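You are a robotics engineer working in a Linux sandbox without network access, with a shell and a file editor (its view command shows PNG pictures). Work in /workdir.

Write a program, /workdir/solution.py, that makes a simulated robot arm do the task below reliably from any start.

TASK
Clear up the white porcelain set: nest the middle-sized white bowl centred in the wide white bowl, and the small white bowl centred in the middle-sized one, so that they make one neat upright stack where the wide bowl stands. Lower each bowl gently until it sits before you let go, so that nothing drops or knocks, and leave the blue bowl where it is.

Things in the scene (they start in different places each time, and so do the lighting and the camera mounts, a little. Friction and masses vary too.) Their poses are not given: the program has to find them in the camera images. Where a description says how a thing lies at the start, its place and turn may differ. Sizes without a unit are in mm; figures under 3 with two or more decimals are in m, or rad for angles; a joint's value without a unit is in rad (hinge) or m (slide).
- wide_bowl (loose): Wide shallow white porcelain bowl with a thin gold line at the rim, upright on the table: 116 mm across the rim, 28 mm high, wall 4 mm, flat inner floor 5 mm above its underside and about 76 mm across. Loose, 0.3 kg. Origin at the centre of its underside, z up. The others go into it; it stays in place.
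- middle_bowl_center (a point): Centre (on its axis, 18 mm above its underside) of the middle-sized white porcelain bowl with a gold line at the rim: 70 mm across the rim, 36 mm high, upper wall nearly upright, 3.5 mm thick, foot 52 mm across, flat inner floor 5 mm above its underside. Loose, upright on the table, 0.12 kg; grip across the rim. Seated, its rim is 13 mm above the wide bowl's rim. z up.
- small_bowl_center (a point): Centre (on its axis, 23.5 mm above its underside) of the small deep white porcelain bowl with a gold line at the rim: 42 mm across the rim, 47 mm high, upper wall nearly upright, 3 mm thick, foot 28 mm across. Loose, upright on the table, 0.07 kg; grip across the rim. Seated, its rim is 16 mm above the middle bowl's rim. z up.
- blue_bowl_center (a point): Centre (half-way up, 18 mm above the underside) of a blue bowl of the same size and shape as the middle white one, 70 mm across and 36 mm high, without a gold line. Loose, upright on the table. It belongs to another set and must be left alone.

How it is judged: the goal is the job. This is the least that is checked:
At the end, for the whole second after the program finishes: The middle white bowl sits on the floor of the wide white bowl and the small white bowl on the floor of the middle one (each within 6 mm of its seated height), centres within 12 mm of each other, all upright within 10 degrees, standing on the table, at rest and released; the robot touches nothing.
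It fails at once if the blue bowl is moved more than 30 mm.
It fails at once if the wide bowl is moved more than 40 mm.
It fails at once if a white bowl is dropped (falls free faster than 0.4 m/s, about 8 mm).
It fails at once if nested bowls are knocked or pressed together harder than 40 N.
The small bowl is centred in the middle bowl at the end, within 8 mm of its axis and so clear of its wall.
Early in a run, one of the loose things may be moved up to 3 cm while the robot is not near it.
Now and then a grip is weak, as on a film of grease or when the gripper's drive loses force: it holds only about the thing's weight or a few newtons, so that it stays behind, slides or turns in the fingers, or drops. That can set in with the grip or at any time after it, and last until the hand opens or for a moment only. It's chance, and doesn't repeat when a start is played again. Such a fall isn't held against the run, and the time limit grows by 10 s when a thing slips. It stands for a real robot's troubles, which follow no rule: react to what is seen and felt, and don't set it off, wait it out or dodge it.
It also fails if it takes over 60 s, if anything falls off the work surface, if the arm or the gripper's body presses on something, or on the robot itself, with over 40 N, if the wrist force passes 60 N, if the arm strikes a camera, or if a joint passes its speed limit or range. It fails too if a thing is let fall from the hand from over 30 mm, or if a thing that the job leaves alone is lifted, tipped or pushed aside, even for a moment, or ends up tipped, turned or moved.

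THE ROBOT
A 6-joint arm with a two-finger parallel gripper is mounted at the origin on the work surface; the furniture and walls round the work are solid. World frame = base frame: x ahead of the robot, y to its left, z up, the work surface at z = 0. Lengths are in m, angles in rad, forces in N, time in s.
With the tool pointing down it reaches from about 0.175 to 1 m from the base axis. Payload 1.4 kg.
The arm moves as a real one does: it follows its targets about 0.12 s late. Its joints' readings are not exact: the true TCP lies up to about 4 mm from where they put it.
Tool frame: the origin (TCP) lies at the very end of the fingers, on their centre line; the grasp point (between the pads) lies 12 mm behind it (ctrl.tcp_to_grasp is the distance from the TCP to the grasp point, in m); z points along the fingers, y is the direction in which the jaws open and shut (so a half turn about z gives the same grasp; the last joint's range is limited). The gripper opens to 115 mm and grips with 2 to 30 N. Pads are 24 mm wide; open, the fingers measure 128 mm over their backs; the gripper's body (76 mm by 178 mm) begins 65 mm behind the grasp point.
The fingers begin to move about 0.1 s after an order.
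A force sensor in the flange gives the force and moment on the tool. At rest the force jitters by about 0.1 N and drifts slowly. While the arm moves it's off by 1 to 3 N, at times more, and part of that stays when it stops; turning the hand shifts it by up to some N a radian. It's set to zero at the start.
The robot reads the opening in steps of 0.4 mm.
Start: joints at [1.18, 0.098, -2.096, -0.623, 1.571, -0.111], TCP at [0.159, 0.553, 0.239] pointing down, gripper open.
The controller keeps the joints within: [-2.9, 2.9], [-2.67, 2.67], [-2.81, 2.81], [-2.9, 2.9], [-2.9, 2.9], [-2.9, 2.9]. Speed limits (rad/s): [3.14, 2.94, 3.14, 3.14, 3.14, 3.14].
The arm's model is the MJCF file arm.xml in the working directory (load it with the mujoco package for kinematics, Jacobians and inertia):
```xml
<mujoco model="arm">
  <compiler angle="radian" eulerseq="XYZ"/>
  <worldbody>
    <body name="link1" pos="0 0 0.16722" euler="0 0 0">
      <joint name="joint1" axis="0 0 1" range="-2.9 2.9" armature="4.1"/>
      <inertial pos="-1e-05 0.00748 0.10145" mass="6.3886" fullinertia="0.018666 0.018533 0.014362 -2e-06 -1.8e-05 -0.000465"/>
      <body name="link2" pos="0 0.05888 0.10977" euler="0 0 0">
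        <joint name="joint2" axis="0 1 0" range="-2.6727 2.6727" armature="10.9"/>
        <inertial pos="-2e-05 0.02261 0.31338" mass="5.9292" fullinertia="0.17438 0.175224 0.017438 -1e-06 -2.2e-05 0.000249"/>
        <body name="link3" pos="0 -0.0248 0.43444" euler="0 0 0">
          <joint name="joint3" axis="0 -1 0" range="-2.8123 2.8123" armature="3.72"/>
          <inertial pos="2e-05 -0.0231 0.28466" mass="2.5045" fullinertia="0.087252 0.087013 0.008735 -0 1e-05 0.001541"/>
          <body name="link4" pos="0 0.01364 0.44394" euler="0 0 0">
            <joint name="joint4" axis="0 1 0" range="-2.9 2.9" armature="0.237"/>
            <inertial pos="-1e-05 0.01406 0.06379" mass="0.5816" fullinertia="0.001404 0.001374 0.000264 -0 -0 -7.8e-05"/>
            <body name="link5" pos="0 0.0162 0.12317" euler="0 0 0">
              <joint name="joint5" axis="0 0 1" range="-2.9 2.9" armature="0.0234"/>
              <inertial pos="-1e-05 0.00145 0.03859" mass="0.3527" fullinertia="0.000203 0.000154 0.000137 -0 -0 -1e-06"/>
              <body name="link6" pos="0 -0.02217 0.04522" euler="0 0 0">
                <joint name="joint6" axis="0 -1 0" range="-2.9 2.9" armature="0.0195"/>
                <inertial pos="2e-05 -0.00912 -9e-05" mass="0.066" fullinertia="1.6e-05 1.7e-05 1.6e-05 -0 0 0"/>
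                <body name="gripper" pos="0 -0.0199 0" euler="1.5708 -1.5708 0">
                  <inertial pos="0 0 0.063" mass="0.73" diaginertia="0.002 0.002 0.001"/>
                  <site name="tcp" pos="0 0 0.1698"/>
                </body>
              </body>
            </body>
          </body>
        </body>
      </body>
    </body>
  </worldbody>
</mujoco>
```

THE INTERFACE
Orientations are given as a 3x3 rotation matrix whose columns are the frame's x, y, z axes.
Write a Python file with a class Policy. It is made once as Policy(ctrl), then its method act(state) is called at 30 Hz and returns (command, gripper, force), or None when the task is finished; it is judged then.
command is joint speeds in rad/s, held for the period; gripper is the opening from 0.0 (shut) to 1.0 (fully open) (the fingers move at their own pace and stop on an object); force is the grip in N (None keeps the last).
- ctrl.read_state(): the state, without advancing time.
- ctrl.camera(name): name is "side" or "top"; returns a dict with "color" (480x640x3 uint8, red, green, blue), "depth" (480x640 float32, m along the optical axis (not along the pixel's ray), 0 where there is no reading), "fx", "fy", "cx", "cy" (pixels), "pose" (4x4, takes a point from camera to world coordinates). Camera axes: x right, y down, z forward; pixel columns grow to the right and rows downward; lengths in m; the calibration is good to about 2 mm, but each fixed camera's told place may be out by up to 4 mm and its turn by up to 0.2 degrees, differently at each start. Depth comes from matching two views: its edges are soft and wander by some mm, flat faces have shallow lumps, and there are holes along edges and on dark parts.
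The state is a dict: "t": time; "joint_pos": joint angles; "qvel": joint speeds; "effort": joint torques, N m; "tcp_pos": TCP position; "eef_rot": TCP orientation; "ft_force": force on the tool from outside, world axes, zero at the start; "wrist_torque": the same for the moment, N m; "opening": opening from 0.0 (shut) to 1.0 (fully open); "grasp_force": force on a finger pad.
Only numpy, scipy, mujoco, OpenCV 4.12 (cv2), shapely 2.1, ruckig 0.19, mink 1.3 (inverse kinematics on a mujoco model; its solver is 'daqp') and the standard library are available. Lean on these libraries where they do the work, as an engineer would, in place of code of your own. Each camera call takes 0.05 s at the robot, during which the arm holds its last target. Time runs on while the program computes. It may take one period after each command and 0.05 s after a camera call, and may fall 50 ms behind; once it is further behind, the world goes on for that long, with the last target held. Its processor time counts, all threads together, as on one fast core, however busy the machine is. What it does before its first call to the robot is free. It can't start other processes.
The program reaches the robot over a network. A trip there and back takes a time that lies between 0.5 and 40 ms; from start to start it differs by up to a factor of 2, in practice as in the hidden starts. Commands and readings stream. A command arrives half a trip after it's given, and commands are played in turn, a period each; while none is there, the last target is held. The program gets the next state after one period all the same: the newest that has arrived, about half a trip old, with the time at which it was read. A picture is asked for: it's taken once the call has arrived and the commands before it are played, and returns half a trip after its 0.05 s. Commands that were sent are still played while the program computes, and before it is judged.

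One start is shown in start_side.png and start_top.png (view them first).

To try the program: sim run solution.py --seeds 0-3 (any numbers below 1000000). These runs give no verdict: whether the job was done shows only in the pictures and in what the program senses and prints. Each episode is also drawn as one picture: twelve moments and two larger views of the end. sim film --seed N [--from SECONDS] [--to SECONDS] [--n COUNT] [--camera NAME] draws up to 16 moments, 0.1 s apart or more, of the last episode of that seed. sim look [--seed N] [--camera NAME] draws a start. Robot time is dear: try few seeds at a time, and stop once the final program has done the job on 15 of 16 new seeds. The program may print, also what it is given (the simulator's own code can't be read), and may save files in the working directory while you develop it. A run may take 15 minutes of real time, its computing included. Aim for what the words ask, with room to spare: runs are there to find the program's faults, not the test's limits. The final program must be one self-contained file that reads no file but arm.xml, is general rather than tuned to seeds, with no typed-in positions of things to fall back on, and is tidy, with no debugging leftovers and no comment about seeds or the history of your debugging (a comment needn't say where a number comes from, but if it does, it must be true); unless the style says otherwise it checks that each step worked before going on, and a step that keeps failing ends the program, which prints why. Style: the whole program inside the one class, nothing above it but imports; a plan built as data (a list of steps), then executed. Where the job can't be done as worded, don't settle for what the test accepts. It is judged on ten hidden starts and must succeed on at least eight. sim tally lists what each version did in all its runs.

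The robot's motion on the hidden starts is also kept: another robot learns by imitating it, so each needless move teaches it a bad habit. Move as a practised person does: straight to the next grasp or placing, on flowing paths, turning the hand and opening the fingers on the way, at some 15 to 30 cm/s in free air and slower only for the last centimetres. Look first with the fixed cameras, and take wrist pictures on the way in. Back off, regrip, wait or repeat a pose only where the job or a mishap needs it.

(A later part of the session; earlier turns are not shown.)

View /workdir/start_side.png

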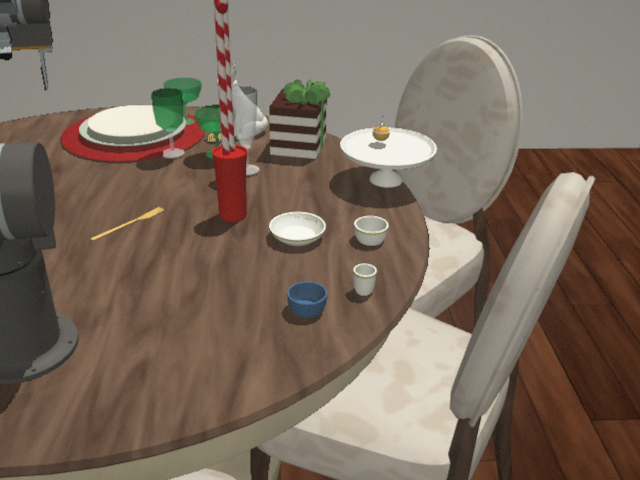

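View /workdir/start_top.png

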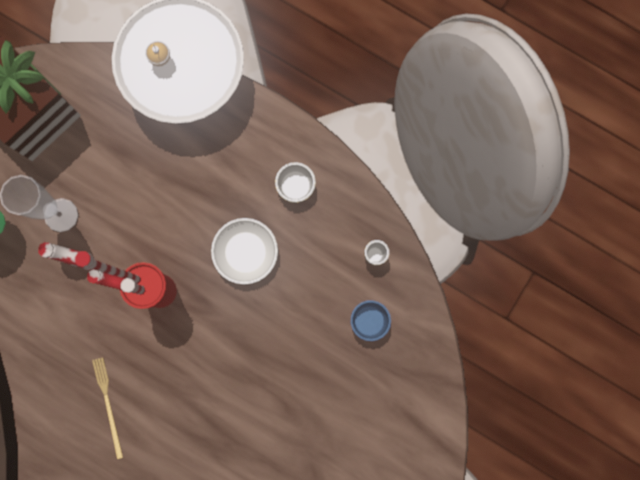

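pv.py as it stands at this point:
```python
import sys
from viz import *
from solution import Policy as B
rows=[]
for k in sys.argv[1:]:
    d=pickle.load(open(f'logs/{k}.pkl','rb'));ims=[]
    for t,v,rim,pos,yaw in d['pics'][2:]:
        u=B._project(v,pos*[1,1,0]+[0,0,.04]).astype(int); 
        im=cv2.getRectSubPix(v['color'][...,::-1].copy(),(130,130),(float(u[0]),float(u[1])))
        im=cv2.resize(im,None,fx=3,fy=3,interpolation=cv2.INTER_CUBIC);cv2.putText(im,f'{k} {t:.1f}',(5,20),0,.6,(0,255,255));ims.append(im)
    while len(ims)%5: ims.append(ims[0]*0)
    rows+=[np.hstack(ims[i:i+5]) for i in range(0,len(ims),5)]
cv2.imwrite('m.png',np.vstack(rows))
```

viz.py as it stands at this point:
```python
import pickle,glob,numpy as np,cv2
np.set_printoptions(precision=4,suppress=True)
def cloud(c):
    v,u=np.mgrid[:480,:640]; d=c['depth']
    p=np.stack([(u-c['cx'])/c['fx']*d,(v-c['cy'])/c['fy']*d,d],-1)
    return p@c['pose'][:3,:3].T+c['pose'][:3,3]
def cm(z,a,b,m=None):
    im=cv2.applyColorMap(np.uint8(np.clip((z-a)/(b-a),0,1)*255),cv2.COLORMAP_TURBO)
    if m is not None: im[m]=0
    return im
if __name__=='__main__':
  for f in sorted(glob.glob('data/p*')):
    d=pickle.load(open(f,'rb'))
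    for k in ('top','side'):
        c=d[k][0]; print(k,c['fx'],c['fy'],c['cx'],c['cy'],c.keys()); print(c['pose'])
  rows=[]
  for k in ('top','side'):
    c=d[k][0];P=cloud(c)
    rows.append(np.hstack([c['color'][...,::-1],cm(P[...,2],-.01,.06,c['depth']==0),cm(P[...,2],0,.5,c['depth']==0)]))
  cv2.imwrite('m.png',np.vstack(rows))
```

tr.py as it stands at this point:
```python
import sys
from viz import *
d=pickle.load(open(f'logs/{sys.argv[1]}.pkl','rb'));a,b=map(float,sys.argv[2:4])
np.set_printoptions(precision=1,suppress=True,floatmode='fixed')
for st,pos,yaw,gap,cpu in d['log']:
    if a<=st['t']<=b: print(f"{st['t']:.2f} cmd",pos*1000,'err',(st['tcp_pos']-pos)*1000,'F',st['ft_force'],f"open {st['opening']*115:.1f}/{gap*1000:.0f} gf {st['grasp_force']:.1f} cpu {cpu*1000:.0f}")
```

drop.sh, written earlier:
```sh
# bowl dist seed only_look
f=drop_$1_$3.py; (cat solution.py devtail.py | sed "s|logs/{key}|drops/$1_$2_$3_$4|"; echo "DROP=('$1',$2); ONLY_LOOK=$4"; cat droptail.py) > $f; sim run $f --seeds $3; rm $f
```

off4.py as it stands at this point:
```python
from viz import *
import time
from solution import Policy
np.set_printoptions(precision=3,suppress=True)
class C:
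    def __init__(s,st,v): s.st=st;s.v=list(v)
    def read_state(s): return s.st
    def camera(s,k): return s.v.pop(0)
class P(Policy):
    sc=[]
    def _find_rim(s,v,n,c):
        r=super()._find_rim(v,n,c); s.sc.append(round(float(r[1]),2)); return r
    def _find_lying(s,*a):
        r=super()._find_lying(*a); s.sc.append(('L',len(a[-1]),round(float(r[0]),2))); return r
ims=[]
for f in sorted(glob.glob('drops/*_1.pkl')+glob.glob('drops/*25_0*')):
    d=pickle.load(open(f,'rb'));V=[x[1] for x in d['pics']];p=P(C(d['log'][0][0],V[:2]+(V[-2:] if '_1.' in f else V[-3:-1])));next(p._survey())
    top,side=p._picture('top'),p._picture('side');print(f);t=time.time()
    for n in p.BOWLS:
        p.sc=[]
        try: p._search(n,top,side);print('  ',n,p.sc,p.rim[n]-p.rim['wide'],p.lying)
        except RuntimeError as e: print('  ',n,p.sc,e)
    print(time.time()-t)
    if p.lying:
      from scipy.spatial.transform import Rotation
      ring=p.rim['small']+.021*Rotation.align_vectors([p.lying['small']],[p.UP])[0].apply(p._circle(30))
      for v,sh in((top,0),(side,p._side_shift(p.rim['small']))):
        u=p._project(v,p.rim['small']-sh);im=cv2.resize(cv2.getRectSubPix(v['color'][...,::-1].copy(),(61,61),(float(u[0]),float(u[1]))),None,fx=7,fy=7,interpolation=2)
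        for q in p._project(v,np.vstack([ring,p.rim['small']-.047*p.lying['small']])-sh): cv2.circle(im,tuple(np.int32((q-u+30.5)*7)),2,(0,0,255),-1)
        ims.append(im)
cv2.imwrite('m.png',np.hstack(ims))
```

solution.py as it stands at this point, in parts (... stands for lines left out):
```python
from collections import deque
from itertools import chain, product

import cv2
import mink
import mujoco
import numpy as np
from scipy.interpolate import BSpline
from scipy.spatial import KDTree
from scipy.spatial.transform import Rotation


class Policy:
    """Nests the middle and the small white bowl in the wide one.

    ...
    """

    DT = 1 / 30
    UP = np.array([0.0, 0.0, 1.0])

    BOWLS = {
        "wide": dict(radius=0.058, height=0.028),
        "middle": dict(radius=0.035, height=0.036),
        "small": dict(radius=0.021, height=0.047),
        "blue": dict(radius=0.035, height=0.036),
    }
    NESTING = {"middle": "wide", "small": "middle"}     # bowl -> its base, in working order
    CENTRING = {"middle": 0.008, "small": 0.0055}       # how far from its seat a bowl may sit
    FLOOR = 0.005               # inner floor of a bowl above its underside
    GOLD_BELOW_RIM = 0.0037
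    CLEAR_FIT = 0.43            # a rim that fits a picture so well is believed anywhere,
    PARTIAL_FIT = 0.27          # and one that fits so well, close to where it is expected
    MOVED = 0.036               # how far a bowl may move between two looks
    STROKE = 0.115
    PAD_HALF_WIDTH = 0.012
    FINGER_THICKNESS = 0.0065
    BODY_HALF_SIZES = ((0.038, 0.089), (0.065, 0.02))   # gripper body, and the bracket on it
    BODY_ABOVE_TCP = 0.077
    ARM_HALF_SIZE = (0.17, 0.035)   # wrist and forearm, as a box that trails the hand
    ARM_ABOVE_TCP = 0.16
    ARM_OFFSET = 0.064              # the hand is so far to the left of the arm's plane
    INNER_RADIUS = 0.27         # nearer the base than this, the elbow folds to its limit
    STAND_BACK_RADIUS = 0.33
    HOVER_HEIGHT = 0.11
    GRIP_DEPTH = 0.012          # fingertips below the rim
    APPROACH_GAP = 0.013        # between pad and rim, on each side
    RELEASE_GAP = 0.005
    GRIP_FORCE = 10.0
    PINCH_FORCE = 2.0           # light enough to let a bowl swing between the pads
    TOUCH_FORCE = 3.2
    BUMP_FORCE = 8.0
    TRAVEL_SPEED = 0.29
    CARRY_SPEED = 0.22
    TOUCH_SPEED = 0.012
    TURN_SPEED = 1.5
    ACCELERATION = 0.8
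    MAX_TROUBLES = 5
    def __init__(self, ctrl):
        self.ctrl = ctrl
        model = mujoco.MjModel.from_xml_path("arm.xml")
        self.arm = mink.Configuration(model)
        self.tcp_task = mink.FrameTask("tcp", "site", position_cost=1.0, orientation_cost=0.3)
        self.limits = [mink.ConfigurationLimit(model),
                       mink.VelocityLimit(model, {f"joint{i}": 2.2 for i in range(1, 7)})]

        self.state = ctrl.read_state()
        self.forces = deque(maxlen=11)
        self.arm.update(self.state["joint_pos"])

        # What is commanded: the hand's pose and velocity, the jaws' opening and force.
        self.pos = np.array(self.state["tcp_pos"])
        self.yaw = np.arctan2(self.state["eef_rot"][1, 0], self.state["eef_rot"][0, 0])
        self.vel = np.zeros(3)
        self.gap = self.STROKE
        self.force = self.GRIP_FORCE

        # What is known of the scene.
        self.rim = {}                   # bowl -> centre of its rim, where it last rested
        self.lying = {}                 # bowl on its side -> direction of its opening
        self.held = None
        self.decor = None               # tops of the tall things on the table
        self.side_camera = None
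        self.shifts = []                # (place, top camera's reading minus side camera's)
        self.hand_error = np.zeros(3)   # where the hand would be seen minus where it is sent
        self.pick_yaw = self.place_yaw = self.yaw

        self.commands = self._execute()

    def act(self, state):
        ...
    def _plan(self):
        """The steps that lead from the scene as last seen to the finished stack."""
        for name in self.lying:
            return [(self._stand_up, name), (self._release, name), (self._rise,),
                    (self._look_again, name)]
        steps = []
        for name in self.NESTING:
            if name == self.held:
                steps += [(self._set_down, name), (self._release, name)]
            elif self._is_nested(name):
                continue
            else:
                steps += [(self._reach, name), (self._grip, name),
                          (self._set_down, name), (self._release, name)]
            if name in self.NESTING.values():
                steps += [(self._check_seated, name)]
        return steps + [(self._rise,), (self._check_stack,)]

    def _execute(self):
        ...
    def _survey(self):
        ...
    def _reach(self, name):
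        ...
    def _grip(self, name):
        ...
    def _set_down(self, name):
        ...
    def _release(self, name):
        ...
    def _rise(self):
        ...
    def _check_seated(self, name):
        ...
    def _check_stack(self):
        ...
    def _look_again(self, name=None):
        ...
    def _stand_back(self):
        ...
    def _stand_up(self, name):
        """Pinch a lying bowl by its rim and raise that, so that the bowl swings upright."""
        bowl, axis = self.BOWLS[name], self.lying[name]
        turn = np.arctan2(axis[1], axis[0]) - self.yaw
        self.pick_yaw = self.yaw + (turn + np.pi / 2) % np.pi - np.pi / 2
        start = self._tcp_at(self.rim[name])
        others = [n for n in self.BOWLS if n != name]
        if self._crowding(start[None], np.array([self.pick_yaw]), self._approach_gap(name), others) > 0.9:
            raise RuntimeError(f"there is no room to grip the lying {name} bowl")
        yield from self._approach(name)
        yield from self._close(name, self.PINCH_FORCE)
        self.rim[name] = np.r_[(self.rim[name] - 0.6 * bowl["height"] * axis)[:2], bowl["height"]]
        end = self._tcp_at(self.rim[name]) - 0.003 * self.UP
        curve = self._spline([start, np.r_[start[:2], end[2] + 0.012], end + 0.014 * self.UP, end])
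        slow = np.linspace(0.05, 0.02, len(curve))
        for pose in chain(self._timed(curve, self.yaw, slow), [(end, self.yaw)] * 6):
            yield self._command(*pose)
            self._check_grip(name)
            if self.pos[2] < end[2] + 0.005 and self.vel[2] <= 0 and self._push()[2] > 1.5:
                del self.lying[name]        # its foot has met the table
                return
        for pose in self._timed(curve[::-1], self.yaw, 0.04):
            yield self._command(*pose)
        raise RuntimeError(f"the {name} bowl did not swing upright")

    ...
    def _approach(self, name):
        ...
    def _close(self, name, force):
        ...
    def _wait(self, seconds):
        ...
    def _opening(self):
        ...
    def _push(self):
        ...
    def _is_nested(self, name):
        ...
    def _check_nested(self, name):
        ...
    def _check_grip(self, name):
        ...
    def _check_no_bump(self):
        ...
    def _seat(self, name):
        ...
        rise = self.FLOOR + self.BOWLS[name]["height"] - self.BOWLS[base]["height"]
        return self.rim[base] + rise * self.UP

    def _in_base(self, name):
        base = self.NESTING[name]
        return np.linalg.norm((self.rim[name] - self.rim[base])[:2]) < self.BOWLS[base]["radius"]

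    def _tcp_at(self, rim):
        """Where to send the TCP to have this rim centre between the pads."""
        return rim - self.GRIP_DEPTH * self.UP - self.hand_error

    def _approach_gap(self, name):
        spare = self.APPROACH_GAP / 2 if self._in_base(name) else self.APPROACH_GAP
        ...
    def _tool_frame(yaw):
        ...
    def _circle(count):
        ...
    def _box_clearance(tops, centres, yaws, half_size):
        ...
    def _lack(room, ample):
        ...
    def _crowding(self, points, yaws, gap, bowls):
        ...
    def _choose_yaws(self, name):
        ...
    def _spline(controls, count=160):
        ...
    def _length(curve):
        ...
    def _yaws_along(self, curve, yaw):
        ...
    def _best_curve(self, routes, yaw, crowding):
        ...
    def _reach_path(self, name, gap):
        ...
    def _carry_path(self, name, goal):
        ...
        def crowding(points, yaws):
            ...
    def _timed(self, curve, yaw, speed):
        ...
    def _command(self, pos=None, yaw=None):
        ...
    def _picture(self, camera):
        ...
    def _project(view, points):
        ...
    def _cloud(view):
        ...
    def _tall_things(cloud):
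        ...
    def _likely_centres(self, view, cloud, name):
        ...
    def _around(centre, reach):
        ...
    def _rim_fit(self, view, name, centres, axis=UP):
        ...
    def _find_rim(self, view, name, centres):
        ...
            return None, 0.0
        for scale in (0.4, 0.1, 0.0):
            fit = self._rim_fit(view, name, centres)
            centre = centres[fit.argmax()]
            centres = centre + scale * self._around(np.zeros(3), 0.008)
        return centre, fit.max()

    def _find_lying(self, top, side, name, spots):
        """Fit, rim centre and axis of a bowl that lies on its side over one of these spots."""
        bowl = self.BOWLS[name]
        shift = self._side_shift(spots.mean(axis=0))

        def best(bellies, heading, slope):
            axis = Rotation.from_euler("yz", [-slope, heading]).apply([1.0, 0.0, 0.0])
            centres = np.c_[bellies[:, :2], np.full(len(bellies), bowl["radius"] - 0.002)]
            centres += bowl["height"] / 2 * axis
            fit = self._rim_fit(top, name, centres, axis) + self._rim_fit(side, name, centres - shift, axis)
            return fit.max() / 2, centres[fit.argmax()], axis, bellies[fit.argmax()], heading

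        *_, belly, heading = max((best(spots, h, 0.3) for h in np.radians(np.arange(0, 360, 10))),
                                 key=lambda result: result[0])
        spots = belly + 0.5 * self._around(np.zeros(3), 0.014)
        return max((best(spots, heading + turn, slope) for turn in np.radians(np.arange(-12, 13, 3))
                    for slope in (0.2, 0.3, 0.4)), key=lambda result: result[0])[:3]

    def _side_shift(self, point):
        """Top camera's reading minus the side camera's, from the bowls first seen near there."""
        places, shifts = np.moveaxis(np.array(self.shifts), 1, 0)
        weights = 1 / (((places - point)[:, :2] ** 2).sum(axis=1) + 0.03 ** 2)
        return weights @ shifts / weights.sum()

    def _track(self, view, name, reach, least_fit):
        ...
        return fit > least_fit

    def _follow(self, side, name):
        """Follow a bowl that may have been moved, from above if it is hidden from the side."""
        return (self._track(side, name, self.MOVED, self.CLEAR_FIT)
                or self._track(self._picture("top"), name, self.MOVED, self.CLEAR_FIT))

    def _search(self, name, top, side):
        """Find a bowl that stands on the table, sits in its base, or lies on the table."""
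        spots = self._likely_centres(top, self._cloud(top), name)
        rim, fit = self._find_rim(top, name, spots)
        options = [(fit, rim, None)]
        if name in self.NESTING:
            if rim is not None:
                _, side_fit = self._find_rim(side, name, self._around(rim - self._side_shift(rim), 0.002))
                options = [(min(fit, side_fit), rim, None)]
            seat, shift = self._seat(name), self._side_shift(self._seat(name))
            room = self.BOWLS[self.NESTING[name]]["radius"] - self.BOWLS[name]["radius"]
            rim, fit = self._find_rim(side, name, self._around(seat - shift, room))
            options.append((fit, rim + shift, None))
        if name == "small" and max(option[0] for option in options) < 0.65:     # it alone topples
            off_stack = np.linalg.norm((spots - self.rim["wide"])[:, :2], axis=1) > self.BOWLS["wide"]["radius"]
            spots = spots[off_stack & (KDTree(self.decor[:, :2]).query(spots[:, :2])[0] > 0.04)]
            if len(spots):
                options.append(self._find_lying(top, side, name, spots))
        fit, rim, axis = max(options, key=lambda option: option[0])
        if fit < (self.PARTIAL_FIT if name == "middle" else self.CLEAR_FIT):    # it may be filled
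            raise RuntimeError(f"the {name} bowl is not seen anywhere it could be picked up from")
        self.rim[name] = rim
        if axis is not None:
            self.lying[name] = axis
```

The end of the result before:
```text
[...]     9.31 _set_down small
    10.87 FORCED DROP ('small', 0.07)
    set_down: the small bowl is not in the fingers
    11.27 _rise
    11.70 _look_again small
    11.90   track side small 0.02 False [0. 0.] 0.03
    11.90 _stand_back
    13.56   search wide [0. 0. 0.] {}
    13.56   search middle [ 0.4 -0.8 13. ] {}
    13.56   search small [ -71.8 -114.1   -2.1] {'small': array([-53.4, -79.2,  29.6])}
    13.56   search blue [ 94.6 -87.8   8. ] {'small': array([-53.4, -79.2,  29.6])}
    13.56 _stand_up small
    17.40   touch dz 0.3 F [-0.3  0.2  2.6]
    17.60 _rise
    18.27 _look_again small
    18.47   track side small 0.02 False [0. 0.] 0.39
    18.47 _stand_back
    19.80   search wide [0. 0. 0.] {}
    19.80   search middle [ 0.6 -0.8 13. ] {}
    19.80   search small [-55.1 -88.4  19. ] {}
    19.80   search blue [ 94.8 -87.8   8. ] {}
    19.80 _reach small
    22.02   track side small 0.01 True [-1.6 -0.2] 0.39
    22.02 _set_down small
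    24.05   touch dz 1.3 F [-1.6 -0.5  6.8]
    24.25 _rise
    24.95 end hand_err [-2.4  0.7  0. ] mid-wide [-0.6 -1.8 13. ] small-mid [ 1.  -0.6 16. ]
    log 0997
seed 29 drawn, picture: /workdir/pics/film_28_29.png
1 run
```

```bash
cd /workdir; python pv.py ../drops/middle_0.085_28_0; python - <<'E'
from viz import *
from solution import Policy as B
d=pickle.load(open('drops/middle_0.085_28_0.pkl','rb'));ims=[]
for t,v,rim,pos,yaw in d['pics']:
  if 8<t<14.5:
    u=B._project(v,rim['wide']);im=cv2.getRectSubPix(v['color'][...,::-1].copy(),(90,90),(float(u[0]),float(u[1])));ims.append(cv2.resize(im,None,fx=3.5,fy=3.5,interpolation=2))
cv2.imwrite('m.png',np.hstack(ims[:6]))
E
python tr.py ../drops/middle_0.085_28_0 10.3 11.4 | awk 'NR%2==0'; python tr.py ../drops/small_0.08_24_0 4.05 6.3 | awk 'NR%2==0'
```

View /workdir/m.png

```text
10.35 cmd [576.2  71.3  30.6] err [-1.4 -0.2  8.7] F [-1.7 -1.1 -0.1] open 82.9/83 gf 0.0 cpu 0
10.42 cmd [576.2  71.3  29.0] err [-0.8 -0.2  6.3] F [-2.2 -0.2 -0.2] open 82.9/83 gf 0.0 cpu 2
10.48 cmd [576.2  71.3  29.0] err [-0.0 -0.2  3.5] F [-1.5 -0.5  0.3] open 82.9/83 gf 0.0 cpu 0
10.55 cmd [576.2  71.3  29.0] err [ 0.2 -0.1  1.5] F [-1.3 -0.5 -0.2] open 82.9/0 gf 0.0 cpu 0
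10.62 cmd [576.2  71.3  29.0] err [ 0.6 -0.0  1.2] F [-2.9 -0.4  3.4] open 82.9/0 gf 1.6 cpu 0
10.68 cmd [576.2  71.3  29.0] err [0.7 0.1 1.3] F [-1.5 -0.2  0.8] open 78.6/0 gf 0.1 cpu 0
10.75 cmd [576.2  71.3  29.0] err [0.7 0.0 1.3] F [-1.5 -0.4  0.5] open 69.7/0 gf 0.0 cpu 2
10.82 cmd [576.2  71.3  29.0] err [0.7 0.0 1.3] F [-1.6 -0.4  0.3] open 59.4/0 gf 0.0 cpu 0
10.88 cmd [576.2  71.3  29.0] err [0.7 0.0 1.3] F [-1.7 -0.5  0.6] open 48.7/0 gf 0.0 cpu 0
10.95 cmd [576.2  71.3  29.0] err [0.7 0.0 1.3] F [-1.7 -0.3  0.4] open 38.4/0 gf 0.0 cpu 0
11.02 cmd [576.2  71.3  29.0] err [0.7 0.0 1.3] F [-1.7 -0.6  0.6] open 27.7/0 gf 0.0 cpu 0
11.08 cmd [576.2  71.3  29.0] err [0.7 0.0 1.2] F [-1.6 -0.3  0.7] open 17.1/0 gf 0.0 cpu 2
11.15 cmd [576.2  71.3  29.0] err [0.6 0.0 1.0] F [-1.6 -0.5  0.8] open 6.4/0 gf 0.0 cpu 0
11.22 cmd [576.2  71.3  29.0] err [0.5 0.0 0.9] F [-1.7 -0.3  0.5] open 1.8/0 gf 0.0 cpu 0
11.28 cmd [576.2  71.3  29.0] err [0.5 0.0 0.7] F [-1.5 -0.1  0.3] open 0.4/0 gf 0.0 cpu 2
11.35 cmd [576.2  71.3  30.8] err [ 0.4  0.0 -1.1] F [-1.6 -0.3  0.5] open 0.4/10 gf 0.0 cpu 0
4.08 cmd [577.4 -85.7  24.9] err [ 0.4 -0.1  0.2] F [ 1.6  2.1 -0.2] open 69.7/0 gf 10.0 cpu 428
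4.28 cmd [577.4 -85.6  28.0] err [ 0.4 -0.2 -2.9] F [ 1.4  1.7 -0.3] open 69.7/0 gf 10.0 cpu 3
4.34 cmd [577.5 -85.0  35.1] err [ 0.2 -0.8 -9.9] F [ 1.2  1.7 -1.3] open 69.7/0 gf 10.0 cpu 0
4.41 cmd [578.0 -82.5  45.4] err [ -0.8  -3.0 -19.0] F [ 1.2  2.1 -2.0] open 69.7/0 gf 10.0 cpu 0
4.47 cmd [579.1 -76.0  57.5] err [ -2.3  -8.8 -25.9] F [ 2.1  0.9 -2.6] open 69.7/0 gf 10.0 cpu 0
4.54 cmd [580.9 -65.4  66.6] err [ -3.8 -17.3 -25.7] F [ 1.3  1.0 -1.3] open 69.7/0 gf 10.0 cpu 2
4.61 cmd [583.2 -51.9  71.9] err [ -4.5 -25.6 -18.6] F [ 0.7  1.9 -0.5] open 69.7/0 gf 10.0 cpu 0
4.67 cmd [585.7 -37.6  73.9] err [ -4.5 -30.8  -8.7] F [-0.3  2.5 -1.0] open 69.7/0 gf 10.0 cpu 0
4.74 cmd [588.2 -23.2  74.0] err [ -4.2 -32.9  -0.5] F [ 0.5  1.0 -1.1] open 69.7/0 gf 10.0 cpu 0
4.81 cmd [590.7  -8.7  74.0] err [ -3.9 -33.2   3.3] F [ 1.3  1.9 -1.1] open 69.7/0 gf 10.0 cpu 2
4.88 cmd [593.2   5.7  74.0] err [ -4.2 -33.0   3.8] F [ 1.0  2.3 -1.3] open 69.7/0 gf 10.0 cpu 0
4.94 cmd [595.7  20.2  74.0] err [ -4.6 -32.8   3.4] F [ 1.8  1.6 -0.6] open 69.7/0 gf 10.0 cpu 0
5.01 cmd [598.2  34.6  74.0] err [ -5.0 -32.6   2.7] F [ 2.9  2.2 -0.5] open 69.7/0 gf 10.0 cpu 0
5.08 cmd [600.7  49.1  74.0] err [ -5.2 -32.5   2.4] F [ 1.4  1.6 -0.2] open 69.7/0 gf 10.0 cpu 0
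5.14 cmd [603.2  63.5  74.0] err [ -5.2 -32.5   2.3] F [ 1.5  1.6 -0.4] open 69.7/0 gf 10.0 cpu 0
5.21 cmd [605.7  78.0  74.0] err [ -5.2 -32.5   2.4] F [ 1.7  1.5 -1.0] open 69.7/0 gf 10.0 cpu 0
5.28 cmd [608.2  92.4  73.3] err [ -5.2 -32.5   3.1] F [1.5 2.0 0.2] open 69.7/0 gf 10.0 cpu 3
5.34 cmd [610.6 106.7  71.3] err [ -5.1 -32.3   5.1] F [ 1.6  1.6 -0.7] open 69.7/0 gf 10.0 cpu 0
5.41 cmd [612.7 118.7  67.2] err [ -4.6 -29.8   8.9] F [ 2.1  0.6 -0.8] open 69.7/0 gf 10.0 cpu 0
5.47 cmd [614.0 126.1  60.9] err [ -3.1 -23.0  13.9] F [ 1.8  3.2 -0.5] open 69.7/0 gf 10.0 cpu 0
5.54 cmd [614.3 128.2  53.8] err [ -1.1 -12.6  17.8] F [ 0.8  2.5 -0.6] open 69.7/0 gf 10.0 cpu 1
5.61 cmd [614.3 128.2  48.0] err [ 0.7 -3.9 18.0] F [ 2.2  2.9 -1.2] open 69.7/0 gf 10.0 cpu 2
5.67 cmd [614.3 128.2  43.6] err [ 1.0 -0.2 14.4] F [ 1.5  3.3 -0.5] open 69.7/0 gf 10.0 cpu 0
5.74 cmd [614.3 128.2  40.2] err [-0.2  0.2  9.4] F [ 2.1  1.0 -0.3] open 69.7/0 gf 10.0 cpu 2
5.81 cmd [614.3 128.2  37.5] err [-1.0  0.1  5.9] F [ 2.2  2.4 -1.6] open 69.7/0 gf 10.0 cpu 1
5.88 cmd [614.3 128.2  35.5] err [-1.2 -0.0  4.1] F [ 1.4  2.3 -0.8] open 69.7/0 gf 10.0 cpu 2
5.94 cmd [614.3 128.2  34.0] err [-1.0 -0.2  3.4] F [ 1.1  1.9 -0.3] open 69.7/0 gf 10.0 cpu 1
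6.01 cmd [614.3 128.2  32.9] err [-0.5 -0.2  3.2] F [ 1.5  1.4 -0.9] open 69.7/0 gf 10.0 cpu 0
6.08 cmd [614.3 128.2  31.9] err [ 0.1 -0.2  3.2] F [ 1.6  1.4 -0.8] open 69.7/0 gf 10.0 cpu 0
6.14 cmd [614.3 128.2  31.1] err [ 0.4 -0.1  3.2] F [ 1.0  0.8 -0.7] open 69.7/0 gf 10.0 cpu 0
6.21 cmd [614.3 128.2  33.9] err [ 0.8 -0.1 -0.3] F [0.6 0.7 3.3] open 68.3/0 gf 10.0 cpu 0
6.28 cmd [614.3 128.2  33.9] err [ 1.6  0.0 -0.3] F [0.1 1.2 6.5] open 68.3/80 gf 10.0 cpu 0
```

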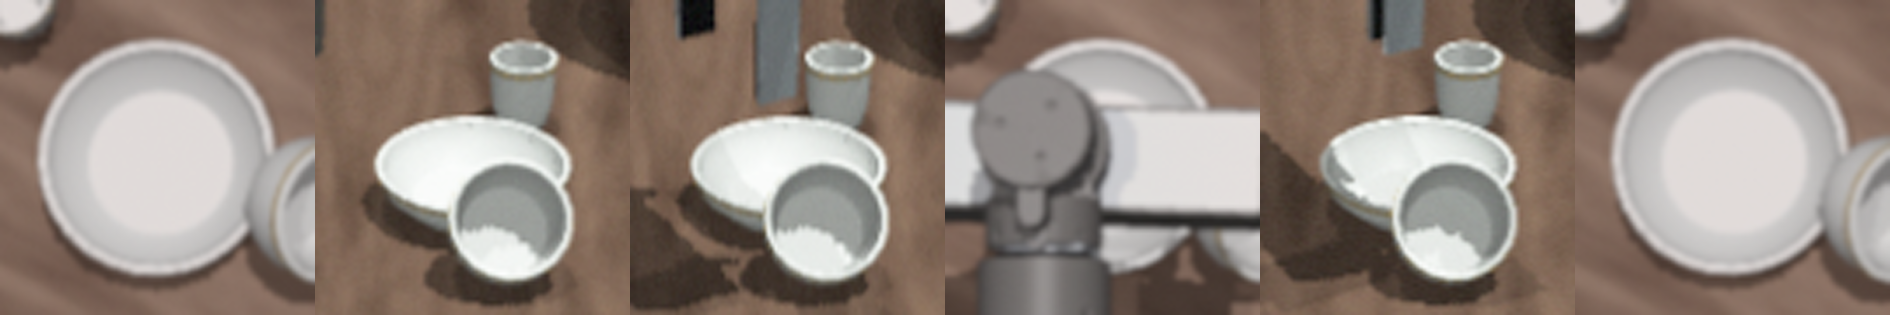

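```bash
cd /workdir; python tr.py ../drops/small_0.08_24_0 4.05 6.5 | awk '{print $1,$(NF-4),$(NF-2)}' | uniq -f1; echo;  python tr.py ../drops/small_0.08_24_0 23.4 25.3 | awk '{print $1,$(NF-4),$(NF-2)}' | uniq -f1; python tr.py ../drops/small_0.08_24_0 24.6 25.3 ;  python tr.py ../drops/small_0.08_24_0 6.1 6.5; sim film --seed 24 --from 24.6 --to 25.6 --n 6
python - <<'E'
s=open('solution.py').read()
def rep(a,b):
    global s
    assert s.count(a)==1,a
    s=s.replace(a,b)
a=s.index('    def _find_lying');b=s.index('    def _side_shift')
s=s[:a]+'''    def _find_tipped(self, top, side, name, spots):
        """Fit, rim centre and axis of a bowl that lies or leans over one of these spots."""
        bowl = self.BOWLS[name]
        shift = self._side_shift(spots.mean(axis=0))

        def axis(tilt, heading):
            return Rotation.from_euler("yz", [tilt, heading]).apply(self.UP)

        def fit(centres, tilt, heading):
            return (self._rim_fit(top, name, centres, axis(tilt, heading))
                    + self._rim_fit(side, name, centres - shift, axis(tilt, heading))) / 2

        guesses = []
        for tilt, heading in product(np.radians([30, 45, 60, 73]), np.radians(np.arange(0, 360, 15))):
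            centres = spots + bowl["height"] / 2 * axis(tilt, heading)
            centres[:, 2] = bowl["height"] * np.cos(tilt) + bowl["foot"] * np.sin(tilt)
            fits = fit(centres, tilt, heading)
            guesses.append((fits.max(), np.r_[centres[fits.argmax()], tilt, heading]))
        steps = np.vstack([np.zeros(5), np.diag([0.003, 0.003, 0.003, 0.1, 0.1])])
        best = min((minimize(lambda pose: -fit(pose[None, :3], *pose[3:])[0], guess, method="Nelder-Mead",
                             options=dict(initial_simplex=guess + steps, maxfev=150))
                    for _, guess in sorted(guesses, key=lambda guess: -guess[0])[:4]),
                   key=lambda result: result.fun)
        return -best.fun, best.x[:3], axis(*best.x[3:])

'''+s[b:]
rep("from scipy.spatial import KDTree","from scipy.optimize import minimize\nfrom scipy.spatial import KDTree")
rep('radius=0.035, height=0.036),\n        "small": dict(radius=0.021, height=0.047),','radius=0.035, height=0.036, foot=0.026),\n        "small": dict(radius=0.021, height=0.047, foot=0.014),')
a=s.index('    def _search')
s=s[:a]+'''    def _search(self, name, top, side):
        """Find a bowl that stands on the table, sits in its base, or has tipped over beside it."""
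        spots = self._likely_centres(top, self._cloud(top), name)
        rim, fit = self._find_rim(top, name, spots)
        options, least_fit = [(fit, rim, None)], self.CLEAR_FIT
        if name in self.NESTING and rim is not None:
            _, side_fit = self._find_rim(side, name, self._around(rim - self._side_shift(rim), 0.002))
            seat = self._seat(name)
            shift = self._side_shift(seat)
            room = self.BOWLS[self.NESTING[name]]["radius"] - self.BOWLS[name]["radius"]
            seated, seated_fit = self._find_rim(side, name, self._around(seat - shift, room))
            options = [(min(fit, side_fit), rim, None), (seated_fit, seated + shift, None)]
            if name == "middle" and self._is_nested(name):
                least_fit = self.PARTIAL_FIT        # the small bowl may be in it and hide its rim
            elif max(option[0] for option in options) < 0.6:
                from_stack = np.linalg.norm((spots - self.rim["wide"])[:, :2], axis=1)
                from_decor = KDTree(self.decor[:, :2]).query(spots[:, :2])[0]
                spots = spots[(from_stack > self.BOWLS["wide"]["radius"]) & (from_decor > 0.04)]
                if len(spots):
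                    options.append(self._find_tipped(top, side, name, spots))
        fit, rim, axis = max(options, key=lambda option: option[0])
        if fit < least_fit:
            raise RuntimeError(f"the {name} bowl is not seen anywhere it could be picked up from")
        self.rim[name] = rim
        if axis is not None:
            self.lying[name] = axis
'''
rep('''        self.rim[name] = np.r_[(self.rim[name] - 0.6 * bowl["height"] * axis)[:2], bowl["height"]]
''','''        self.rim[name] = self._free_spot(name)
''')
rep('''        bowl, axis = self.BOWLS[name], self.lying[name]
''','''        axis = self.lying[name]
''')
rep('''    def _tcp_at(''','''    def _free_spot(self, name):
        """Where a tipped bowl's rim can be once it stands: near by, and clear of the others."""
        bowl = self.BOWLS[name]
        belly = np.r_[(self.rim[name] - bowl["height"] / 2 * self.lying[name])[:2], bowl["height"]]
        spots = self._around(belly, 0.05)
        cost = np.linalg.norm(spots - belly, axis=1)
        for other in set(self.BOWLS) - {name}:
            room = (np.linalg.norm((spots - self.rim[other])[:, :2], axis=1)
                    - bowl["radius"] - self.BOWLS[other]["radius"])
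            cost += self._lack(room, 0.025)
        return spots[cost.argmin()]

    def _tcp_at(''')
s=s.replace("self.lying","self.tipped").replace("# bowl on its side -> direction of its opening","# bowl that has tipped over -> direction of its opening").replace("self.tipped = {}                 #","self.tipped = {}                #").replace("Pinch a lying bowl","Pinch a tipped bowl").replace("grip the lying","grip the tipped")
open('solution.py','w').write(s)
E
sed -i 's/lying/tipped/g' off4.py devtail.py; cat >> off4.py <<'E'
E
python - <<'E'
s=open('/workdir/off4.py').read()
s=s.replace("glob.glob('drops/*25_0*')","glob.glob('drops/*25_0*')+glob.glob('drops/*28_0*')").replace("V[-3:-1]","[x for i in [max(j for j in range(len(V)-1) if V[j]['name']=='top' and d['pics'][j][3][2]>.14)] for x in V[i:i+2]]")
s=s.replace("    if p.tipped:","    for n in p.tipped:").replace("'small'","n").replace("+.021*","+p.BOWLS[n]['radius']*")
open('/workdir/off4.py','w').write(s)
E
OMP_NUM_THREADS=1 python off4.py | grep -vE "wide|blue"
```

View /workdir/m.png

```text
4.05 72.2/0 0.7
4.08 69.7/0 10.0
6.17 69.0/0 7.8
6.21 68.3/0 10.0
6.24 68.3/80 10.0
6.38 69.4/80 0.0
6.41 72.6/80 0.0
6.44 76.1/80 0.0

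23.43 54.4/0 0.0
23.46 49.4/0 0.0
23.49 44.5/0 0.0
23.52 40.5/0 10.0
24.12 40.5/0 6.5
24.16 40.5/0 4.7
24.19 40.5/0 4.4
24.23 40.5/0 10.0
25.16 40.5/52 10.0
25.29 41.6/52 0.1
24.62 cmd [616.4 126.5  66.6] err [ 0.7 -0.8 18.7] F [4.1 1.1 0.2] open 40.5/0 gf 10.0 cpu 0
24.66 cmd [616.4 126.5  63.9] err [ 0.8  0.3 16.7] F [4.4 0.2 0.9] open 40.5/0 gf 10.0 cpu 0
24.69 cmd [616.4 126.5  61.6] err [ 0.3  0.7 14.0] F [ 4.4 -0.2 -0.2] open 40.5/0 gf 10.0 cpu 0
24.73 cmd [616.4 126.5  59.5] err [-0.2  0.6 11.4] F [ 4.0 -0.6 -0.5] open 40.5/0 gf 10.0 cpu 0
24.76 cmd [616.4 126.5  57.7] err [-0.8  0.6  9.0] F [ 3.9 -0.8 -0.6] open 40.5/0 gf 10.0 cpu 4
24.79 cmd [616.4 126.5  56.1] err [-1.2  0.6  7.2] F [ 3.1 -0.7 -0.5] open 40.5/0 gf 10.0 cpu 3
24.82 cmd [616.4 126.5  54.7] err [-1.4  0.5  5.8] F [ 4.4 -0.2 -0.7] open 40.5/0 gf 10.0 cpu 0
24.86 cmd [616.4 126.5  53.5] err [-1.4  0.4  5.0] F [ 4.1 -0.6 -0.8] open 40.5/0 gf 10.0 cpu 0
24.89 cmd [616.4 126.5  52.5] err [-1.2  0.4  4.5] F [ 3.4  0.3 -0.8] open 40.5/0 gf 10.0 cpu 0
24.93 cmd [616.4 126.5  51.5] err [-1.0  0.3  4.2] F [ 3.4 -0.2 -1.3] open 40.5/0 gf 10.0 cpu 0
24.96 cmd [616.4 126.5  50.7] err [-0.8  0.2  4.1] F [ 3.7  0.2 -0.6] open 40.5/0 gf 10.0 cpu 0
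24.99 cmd [616.4 126.5  50.0] err [-0.6  0.2  3.9] F [ 3.6 -0.2 -0.3] open 40.5/0 gf 10.0 cpu 0
25.02 cmd [616.4 126.5  49.4] err [-0.5  0.1  3.8] F [ 3.9 -0.4  0.0] open 40.5/0 gf 10.0 cpu 2
25.06 cmd [616.4 126.5  48.8] err [-0.4  0.1  3.6] F [ 4.0 -0.5 -0.2] open 40.5/0 gf 10.0 cpu 2
25.09 cmd [616.4 126.5  48.3] err [-0.2  0.1  3.5] F [ 4.0 -0.4 -0.4] open 40.5/0 gf 10.0 cpu 2
25.12 cmd [616.4 126.5  51.7] err [ 0.1  0.0 -0.3] F [ 2.7 -0.5  5.5] open 40.5/0 gf 10.0 cpu 0
25.16 cmd [616.4 126.5  51.7] err [ 0.8  0.1 -0.4] F [ 2.1 -0.1  7.1] open 40.5/52 gf 10.0 cpu 0
25.19 cmd [616.4 126.5  51.7] err [ 1.3  0.1 -0.4] F [ 2.7 -0.2  7.0] open 40.5/52 gf 10.0 cpu 0
25.23 cmd [616.4 126.5  51.7] err [ 1.4  0.1 -0.3] F [3.3 0.6 2.7] open 40.5/52 gf 10.0 cpu 2
25.26 cmd [616.4 126.5  51.7] err [ 1.1  0.1 -0.2] F [3.7 0.1 0.9] open 40.5/52 gf 10.0 cpu 1
25.29 cmd [616.4 126.5  51.7] err [ 0.8  0.0 -0.1] F [ 3.5 -0.1 -0.2] open 41.6/52 gf 0.1 cpu 0
6.11 cmd [614.3 128.2  31.5] err [ 0.3 -0.1  3.2] F [ 1.6  1.2 -0.6] open 69.7/0 gf 10.0 cpu 2
6.14 cmd [614.3 128.2  31.1] err [ 0.4 -0.1  3.2] F [ 1.0  0.8 -0.7] open 69.7/0 gf 10.0 cpu 0
6.17 cmd [614.3 128.2  30.7] err [ 0.5 -0.1  3.1] F [ 1.0  1.0 -0.4] open 69.0/0 gf 7.8 cpu 2
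6.21 cmd [614.3 128.2  33.9] err [ 0.8 -0.1 -0.3] F [0.6 0.7 3.3] open 68.3/0 gf 10.0 cpu 0
6.24 cmd [614.3 128.2  33.9] err [ 1.3 -0.0 -0.3] F [-0.6  1.1  6.1] open 68.3/80 gf 10.0 cpu 0
6.28 cmd [614.3 128.2  33.9] err [ 1.6  0.0 -0.3] F [0.1 1.2 6.5] open 68.3/80 gf 10.0 cpu 0
6.31 cmd [614.3 128.2  33.9] err [ 1.6  0.0 -0.3] F [2.2 1.7 2.2] open 68.3/80 gf 10.0 cpu 0
6.34 cmd [614.3 128.2  33.9] err [ 1.3 -0.0 -0.3] F [1.4 1.2 0.7] open 68.3/80 gf 10.0 cpu 0
6.38 cmd [614.3 128.2  33.9] err [ 0.9 -0.1 -0.2] F [ 1.0  1.0 -0.2] open 69.4/80 gf 0.0 cpu 0
6.41 cmd [614.3 128.2  33.9] err [ 0.8 -0.1  0.0] F [1.6 1.5 0.1] open 72.6/80 gf 0.0 cpu 0
6.44 cmd [614.3 128.2  33.9] err [ 0.9 -0.1  0.3] F [ 1.4  1.1 -0.0] open 76.1/80 gf 0.0 cpu 60
picture: /workdir/pics/part_1_24.png
drops/middle_0.045_22_1.pkl
   middle [0.25, 0.03, 0.58, ('L', 246, 0.26)] [ 0.003 -0.004  0.013] {}
   small [0.83, 0.84, 0.31] [-0.196 -0.281  0.019] {}
2.211441993713379
drops/middle_0.07_21_1.pkl
   middle [0.25, 0.05, 0.63] [-0.003 -0.     0.013] {}
   small [0.79, 0.83, 0.32] [-0.298 -0.14   0.019] {}
0.19207525253295898
drops/middle_0.085_28_0.pkl
   middle [0.58, 0.21, 0.31, ('L', 537, 0.61)] [-0.033 -0.086  0.013] {'middle': array([-0.331, -0.638,  0.696])}
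   small [0.74, 0.8, 0.19] [0.082 0.069 0.019] {'middle': array([-0.331, -0.638,  0.696])}
2.4346981048583984
drops/middle_0.10_20_1.pkl
   middle [0.78, 0.65, 0.34] [-0.055 -0.09   0.008] {}
   small [0.77, 0.82, 0.2] [-0.13  -0.069  0.019] {}
0.20001816749572754
drops/small_0.015_27_1.pkl
   middle [0.23, 0.05, 0.55, ('L', 75, 0.24)] [0.008 0.002 0.013] {}
   small [0.3, 0.2, 0.75] [ 0.002 -0.004  0.029] {}
1.6587624549865723
drops/small_0.03_26_1.pkl
   middle [0.24, 0.03, 0.51, ('L', 102, 0.37)] [-0.001  0.001  0.013] {}
   small [0.28, 0.07, 0.38, ('L', 102, 0.32)] the small bowl is not seen anywhere it could be picked up from
3.1677165031433105
drops/small_0.055_25_0.pkl
   middle [0.25, 0.03, 0.57, ('L', 201, 0.29)] [0.    0.001 0.013] {}
   small [0.66, 0.35, 0.31, ('L', 201, 0.5)] [-0.123 -0.046  0.006] {'small': array([-0.185, -0.607,  0.773])}
3.1483216285705566
drops/small_0.055_25_1.pkl
   middle [0.26, 0.09, 0.58, ('L', 251, 0.28)] [0.002 0.002 0.013] {}
   small [0.48, 0.06, 0.31, ('L', 251, 0.65)] [-0.146 -0.059 -0.003] {'small': array([-0.96 , -0.101,  0.263])}
3.331085205078125
drops/small_0.08_24_1.pkl
   middle [0.34, 0.03, 0.59, ('L', 280, 0.3)] [ 0.002 -0.004  0.013] {}
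   small [0.52, 0.07, 0.34, ('L', 280, 0.69)] [-0.039 -0.129 -0.003] {'small': array([-0.28 , -0.923,  0.266])}
4.29154634475708
drops/small_0.12_23_1.pkl
   middle [0.33, 0.05, 0.6, ('L', 211, 0.36)] [0.    0.001 0.013] {}
   small [0.73, 0.72, 0.28] [0.093 0.056 0.019] {}
2.0196168422698975
```

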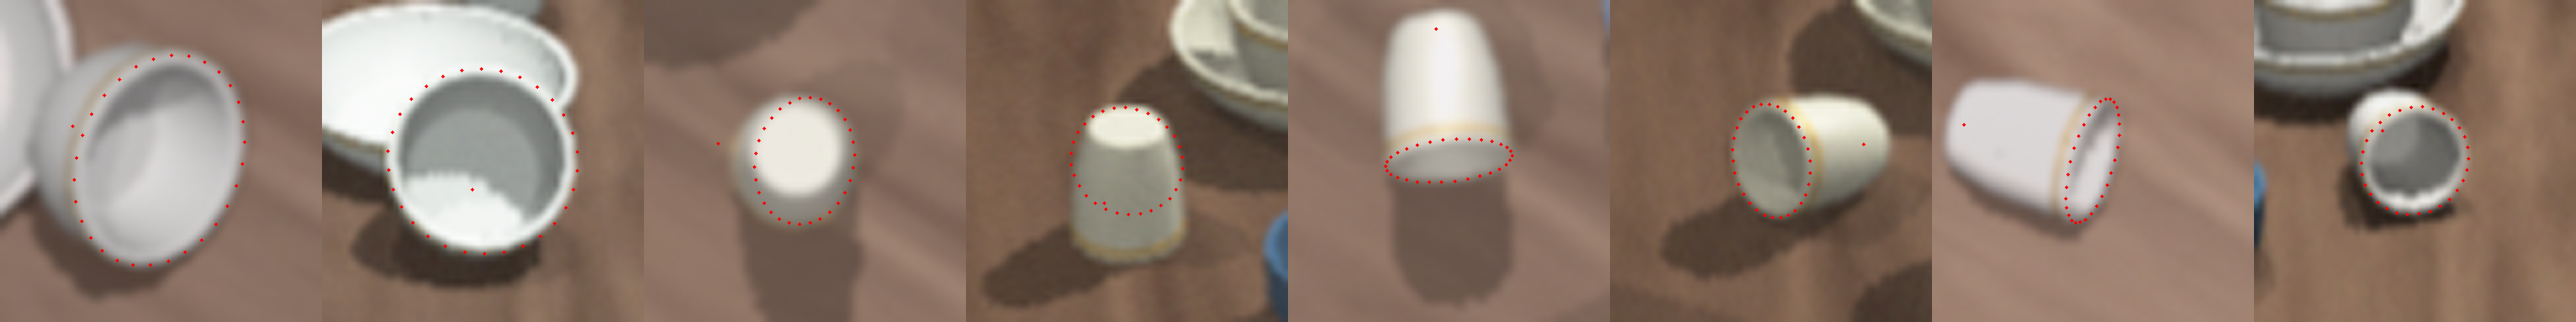

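```bash
cd /workdir; sed -i 's/for option in options) < 0.6:/for option in options) < self.CLEAR_FIT:/' solution.py; sh drop.sh middle 0.085 28 0; sh drop.sh middle 0.08 30 0; sh drop.sh middle 0.055 31 0
```

```text
seed 28: ran (23.28 s, 0.49 s of it while the program computed)
  peaks (forces smoothed over 0.04 s; joint_speed as a share of its limit): {'wrist_N': 9.14, 'joint_speed': 0.33}
  printed:
    0.00 _survey
    0.15 _reach middle
    3.18   track side middle 0.036 True [-17.8  -5. ] 0.85
    4.31   track side middle 0.01 True [-0.4  2.8] 0.62
    4.31 _set_down middle
    5.53 FORCED DROP ('middle', 0.085)
    set_down: the middle bowl is not in the fingers
    5.93 _rise
    6.40 _look_again middle
    6.60   track side middle 0.02 False [0. 0.] 0.03
    6.60 _stand_back
    8.33   search wide [0. 0. 0.] {}
    8.33   search middle [-30.6 -87.1  12.4] {'middle': array([-30.6, -63.6,  70.8])}
    8.33   search small [81.7 69.  19. ] {'middle': array([-30.6, -63.6,  70.8])}
    8.33   search blue [-210.5 -294.     8. ] {'middle': array([-30.6, -63.6,  70.8])}
    8.33 _stand_up middle
    12.08   touch dz 0.5 F [-0.2  0.3  2.1]
    12.28 _rise
    13.02 _look_again middle
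    13.22 _reach middle
    14.57 _set_down middle
    16.62   touch dz 0.8 F [-2.5 -0.2  7.8]
    16.93 _reach small
    18.99 _set_down small
    21.08   touch dz 0.6 F [-1.6  0.3  9.4]
    21.28 _rise
    21.98 end hand_err [-1.   3.8 -0. ] mid-wide [ 0.  -0.6 13. ] small-mid [-0.8 -1.  16. ]
    log 4721
seed 28 drawn, picture: /workdir/pics/film_29_28.png
1 run
seed 30: ran (21.49 s, 0.09 s of it while the program computed)
  peaks (forces smoothed over 0.04 s; joint_speed as a share of its limit): {'wrist_N': 5.95, 'joint_speed': 0.56}
  printed:
    0.00 _survey
    0.25 _reach middle
    3.38   track side small 0.036 True [-19.6  20. ] 0.85
    3.38   track side blue 0.036 True [-1.8 -2.8] 0.72
    4.47   track side middle 0.01 True [ 0.  -3.6] 0.57
    4.47 _set_down middle
    5.77 FORCED DROP ('middle', 0.08)
    set_down: the middle bowl is not in the fingers
    6.17 _rise
    6.63 _look_again middle
    6.83   track side middle 0.02 False [0. 0.] 0.06
    6.83   track side blue 0.02 True [0.8 2.4] 0.76
    6.83 _stand_back
    8.63   search wide [0. 0. 0.] {}
    8.63   search middle [ -1.4 -95.6   8. ] {}
    8.63   search small [-242.3 -337.5   19. ] {}
    8.63   search blue [-104.9  -79.2    8. ] {}
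    8.63 _reach middle
    11.06   track side middle 0.01 True [-2.8 -0.6] 0.48
    11.06 _set_down middle
    12.82   touch dz 3.2 F [-1.6  0.   7.6]
    13.12 _reach small
    16.08 _set_down small
    19.28   touch dz 1.9 F [-1.1 -0.2  7. ]
    19.48 _rise
    20.18 end hand_err [-4.5 -4.5  0. ] mid-wide [ 0.6 -1.  13. ] small-mid [-1.8 -2.  16. ]
    log 9893
seed 30 drawn, picture: /workdir/pics/film_30_30.png
1 run
seed 31: ran (15.87 s)
  peaks (forces smoothed over 0.04 s; joint_speed as a share of its limit): {'wrist_N': 23.65, 'joint_speed': 0.39}
  printed:
    0.00 _survey
    0.15 _reach middle
    3.08   track side small 0.036 True [10.  15.6] 0.83
    4.17 _set_down middle
    5.07 FORCED DROP ('middle', 0.055)
    set_down: the middle bowl is not in the fingers
    5.47 _rise
    6.03 _look_again middle
    6.23   track side middle 0.02 True [-9.4  5. ] 0.6
    6.23 _reach middle
    7.62   track side middle 0.01 True [-0.6  1.8] 0.45
    7.62 _set_down middle
    8.75   touch dz 0.9 F [-2.1 -0.4  8. ]
    8.95   track side middle 0.01 True [-0.4 -0.6] 0.39
    9.04 _reach small
    11.27 _set_down small
    13.63   touch dz 0.1 F [-2.   0.6  8.5]
    13.83 _rise
    14.57 end hand_err [ 4.5 -0.5  0. ] mid-wide [ 0.  -0.4 13. ] small-mid [ 0.8  1.2 16. ]
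    log 2405
seed 31 drawn, picture: /workdir/pics/film_31_31.png
1 run
```

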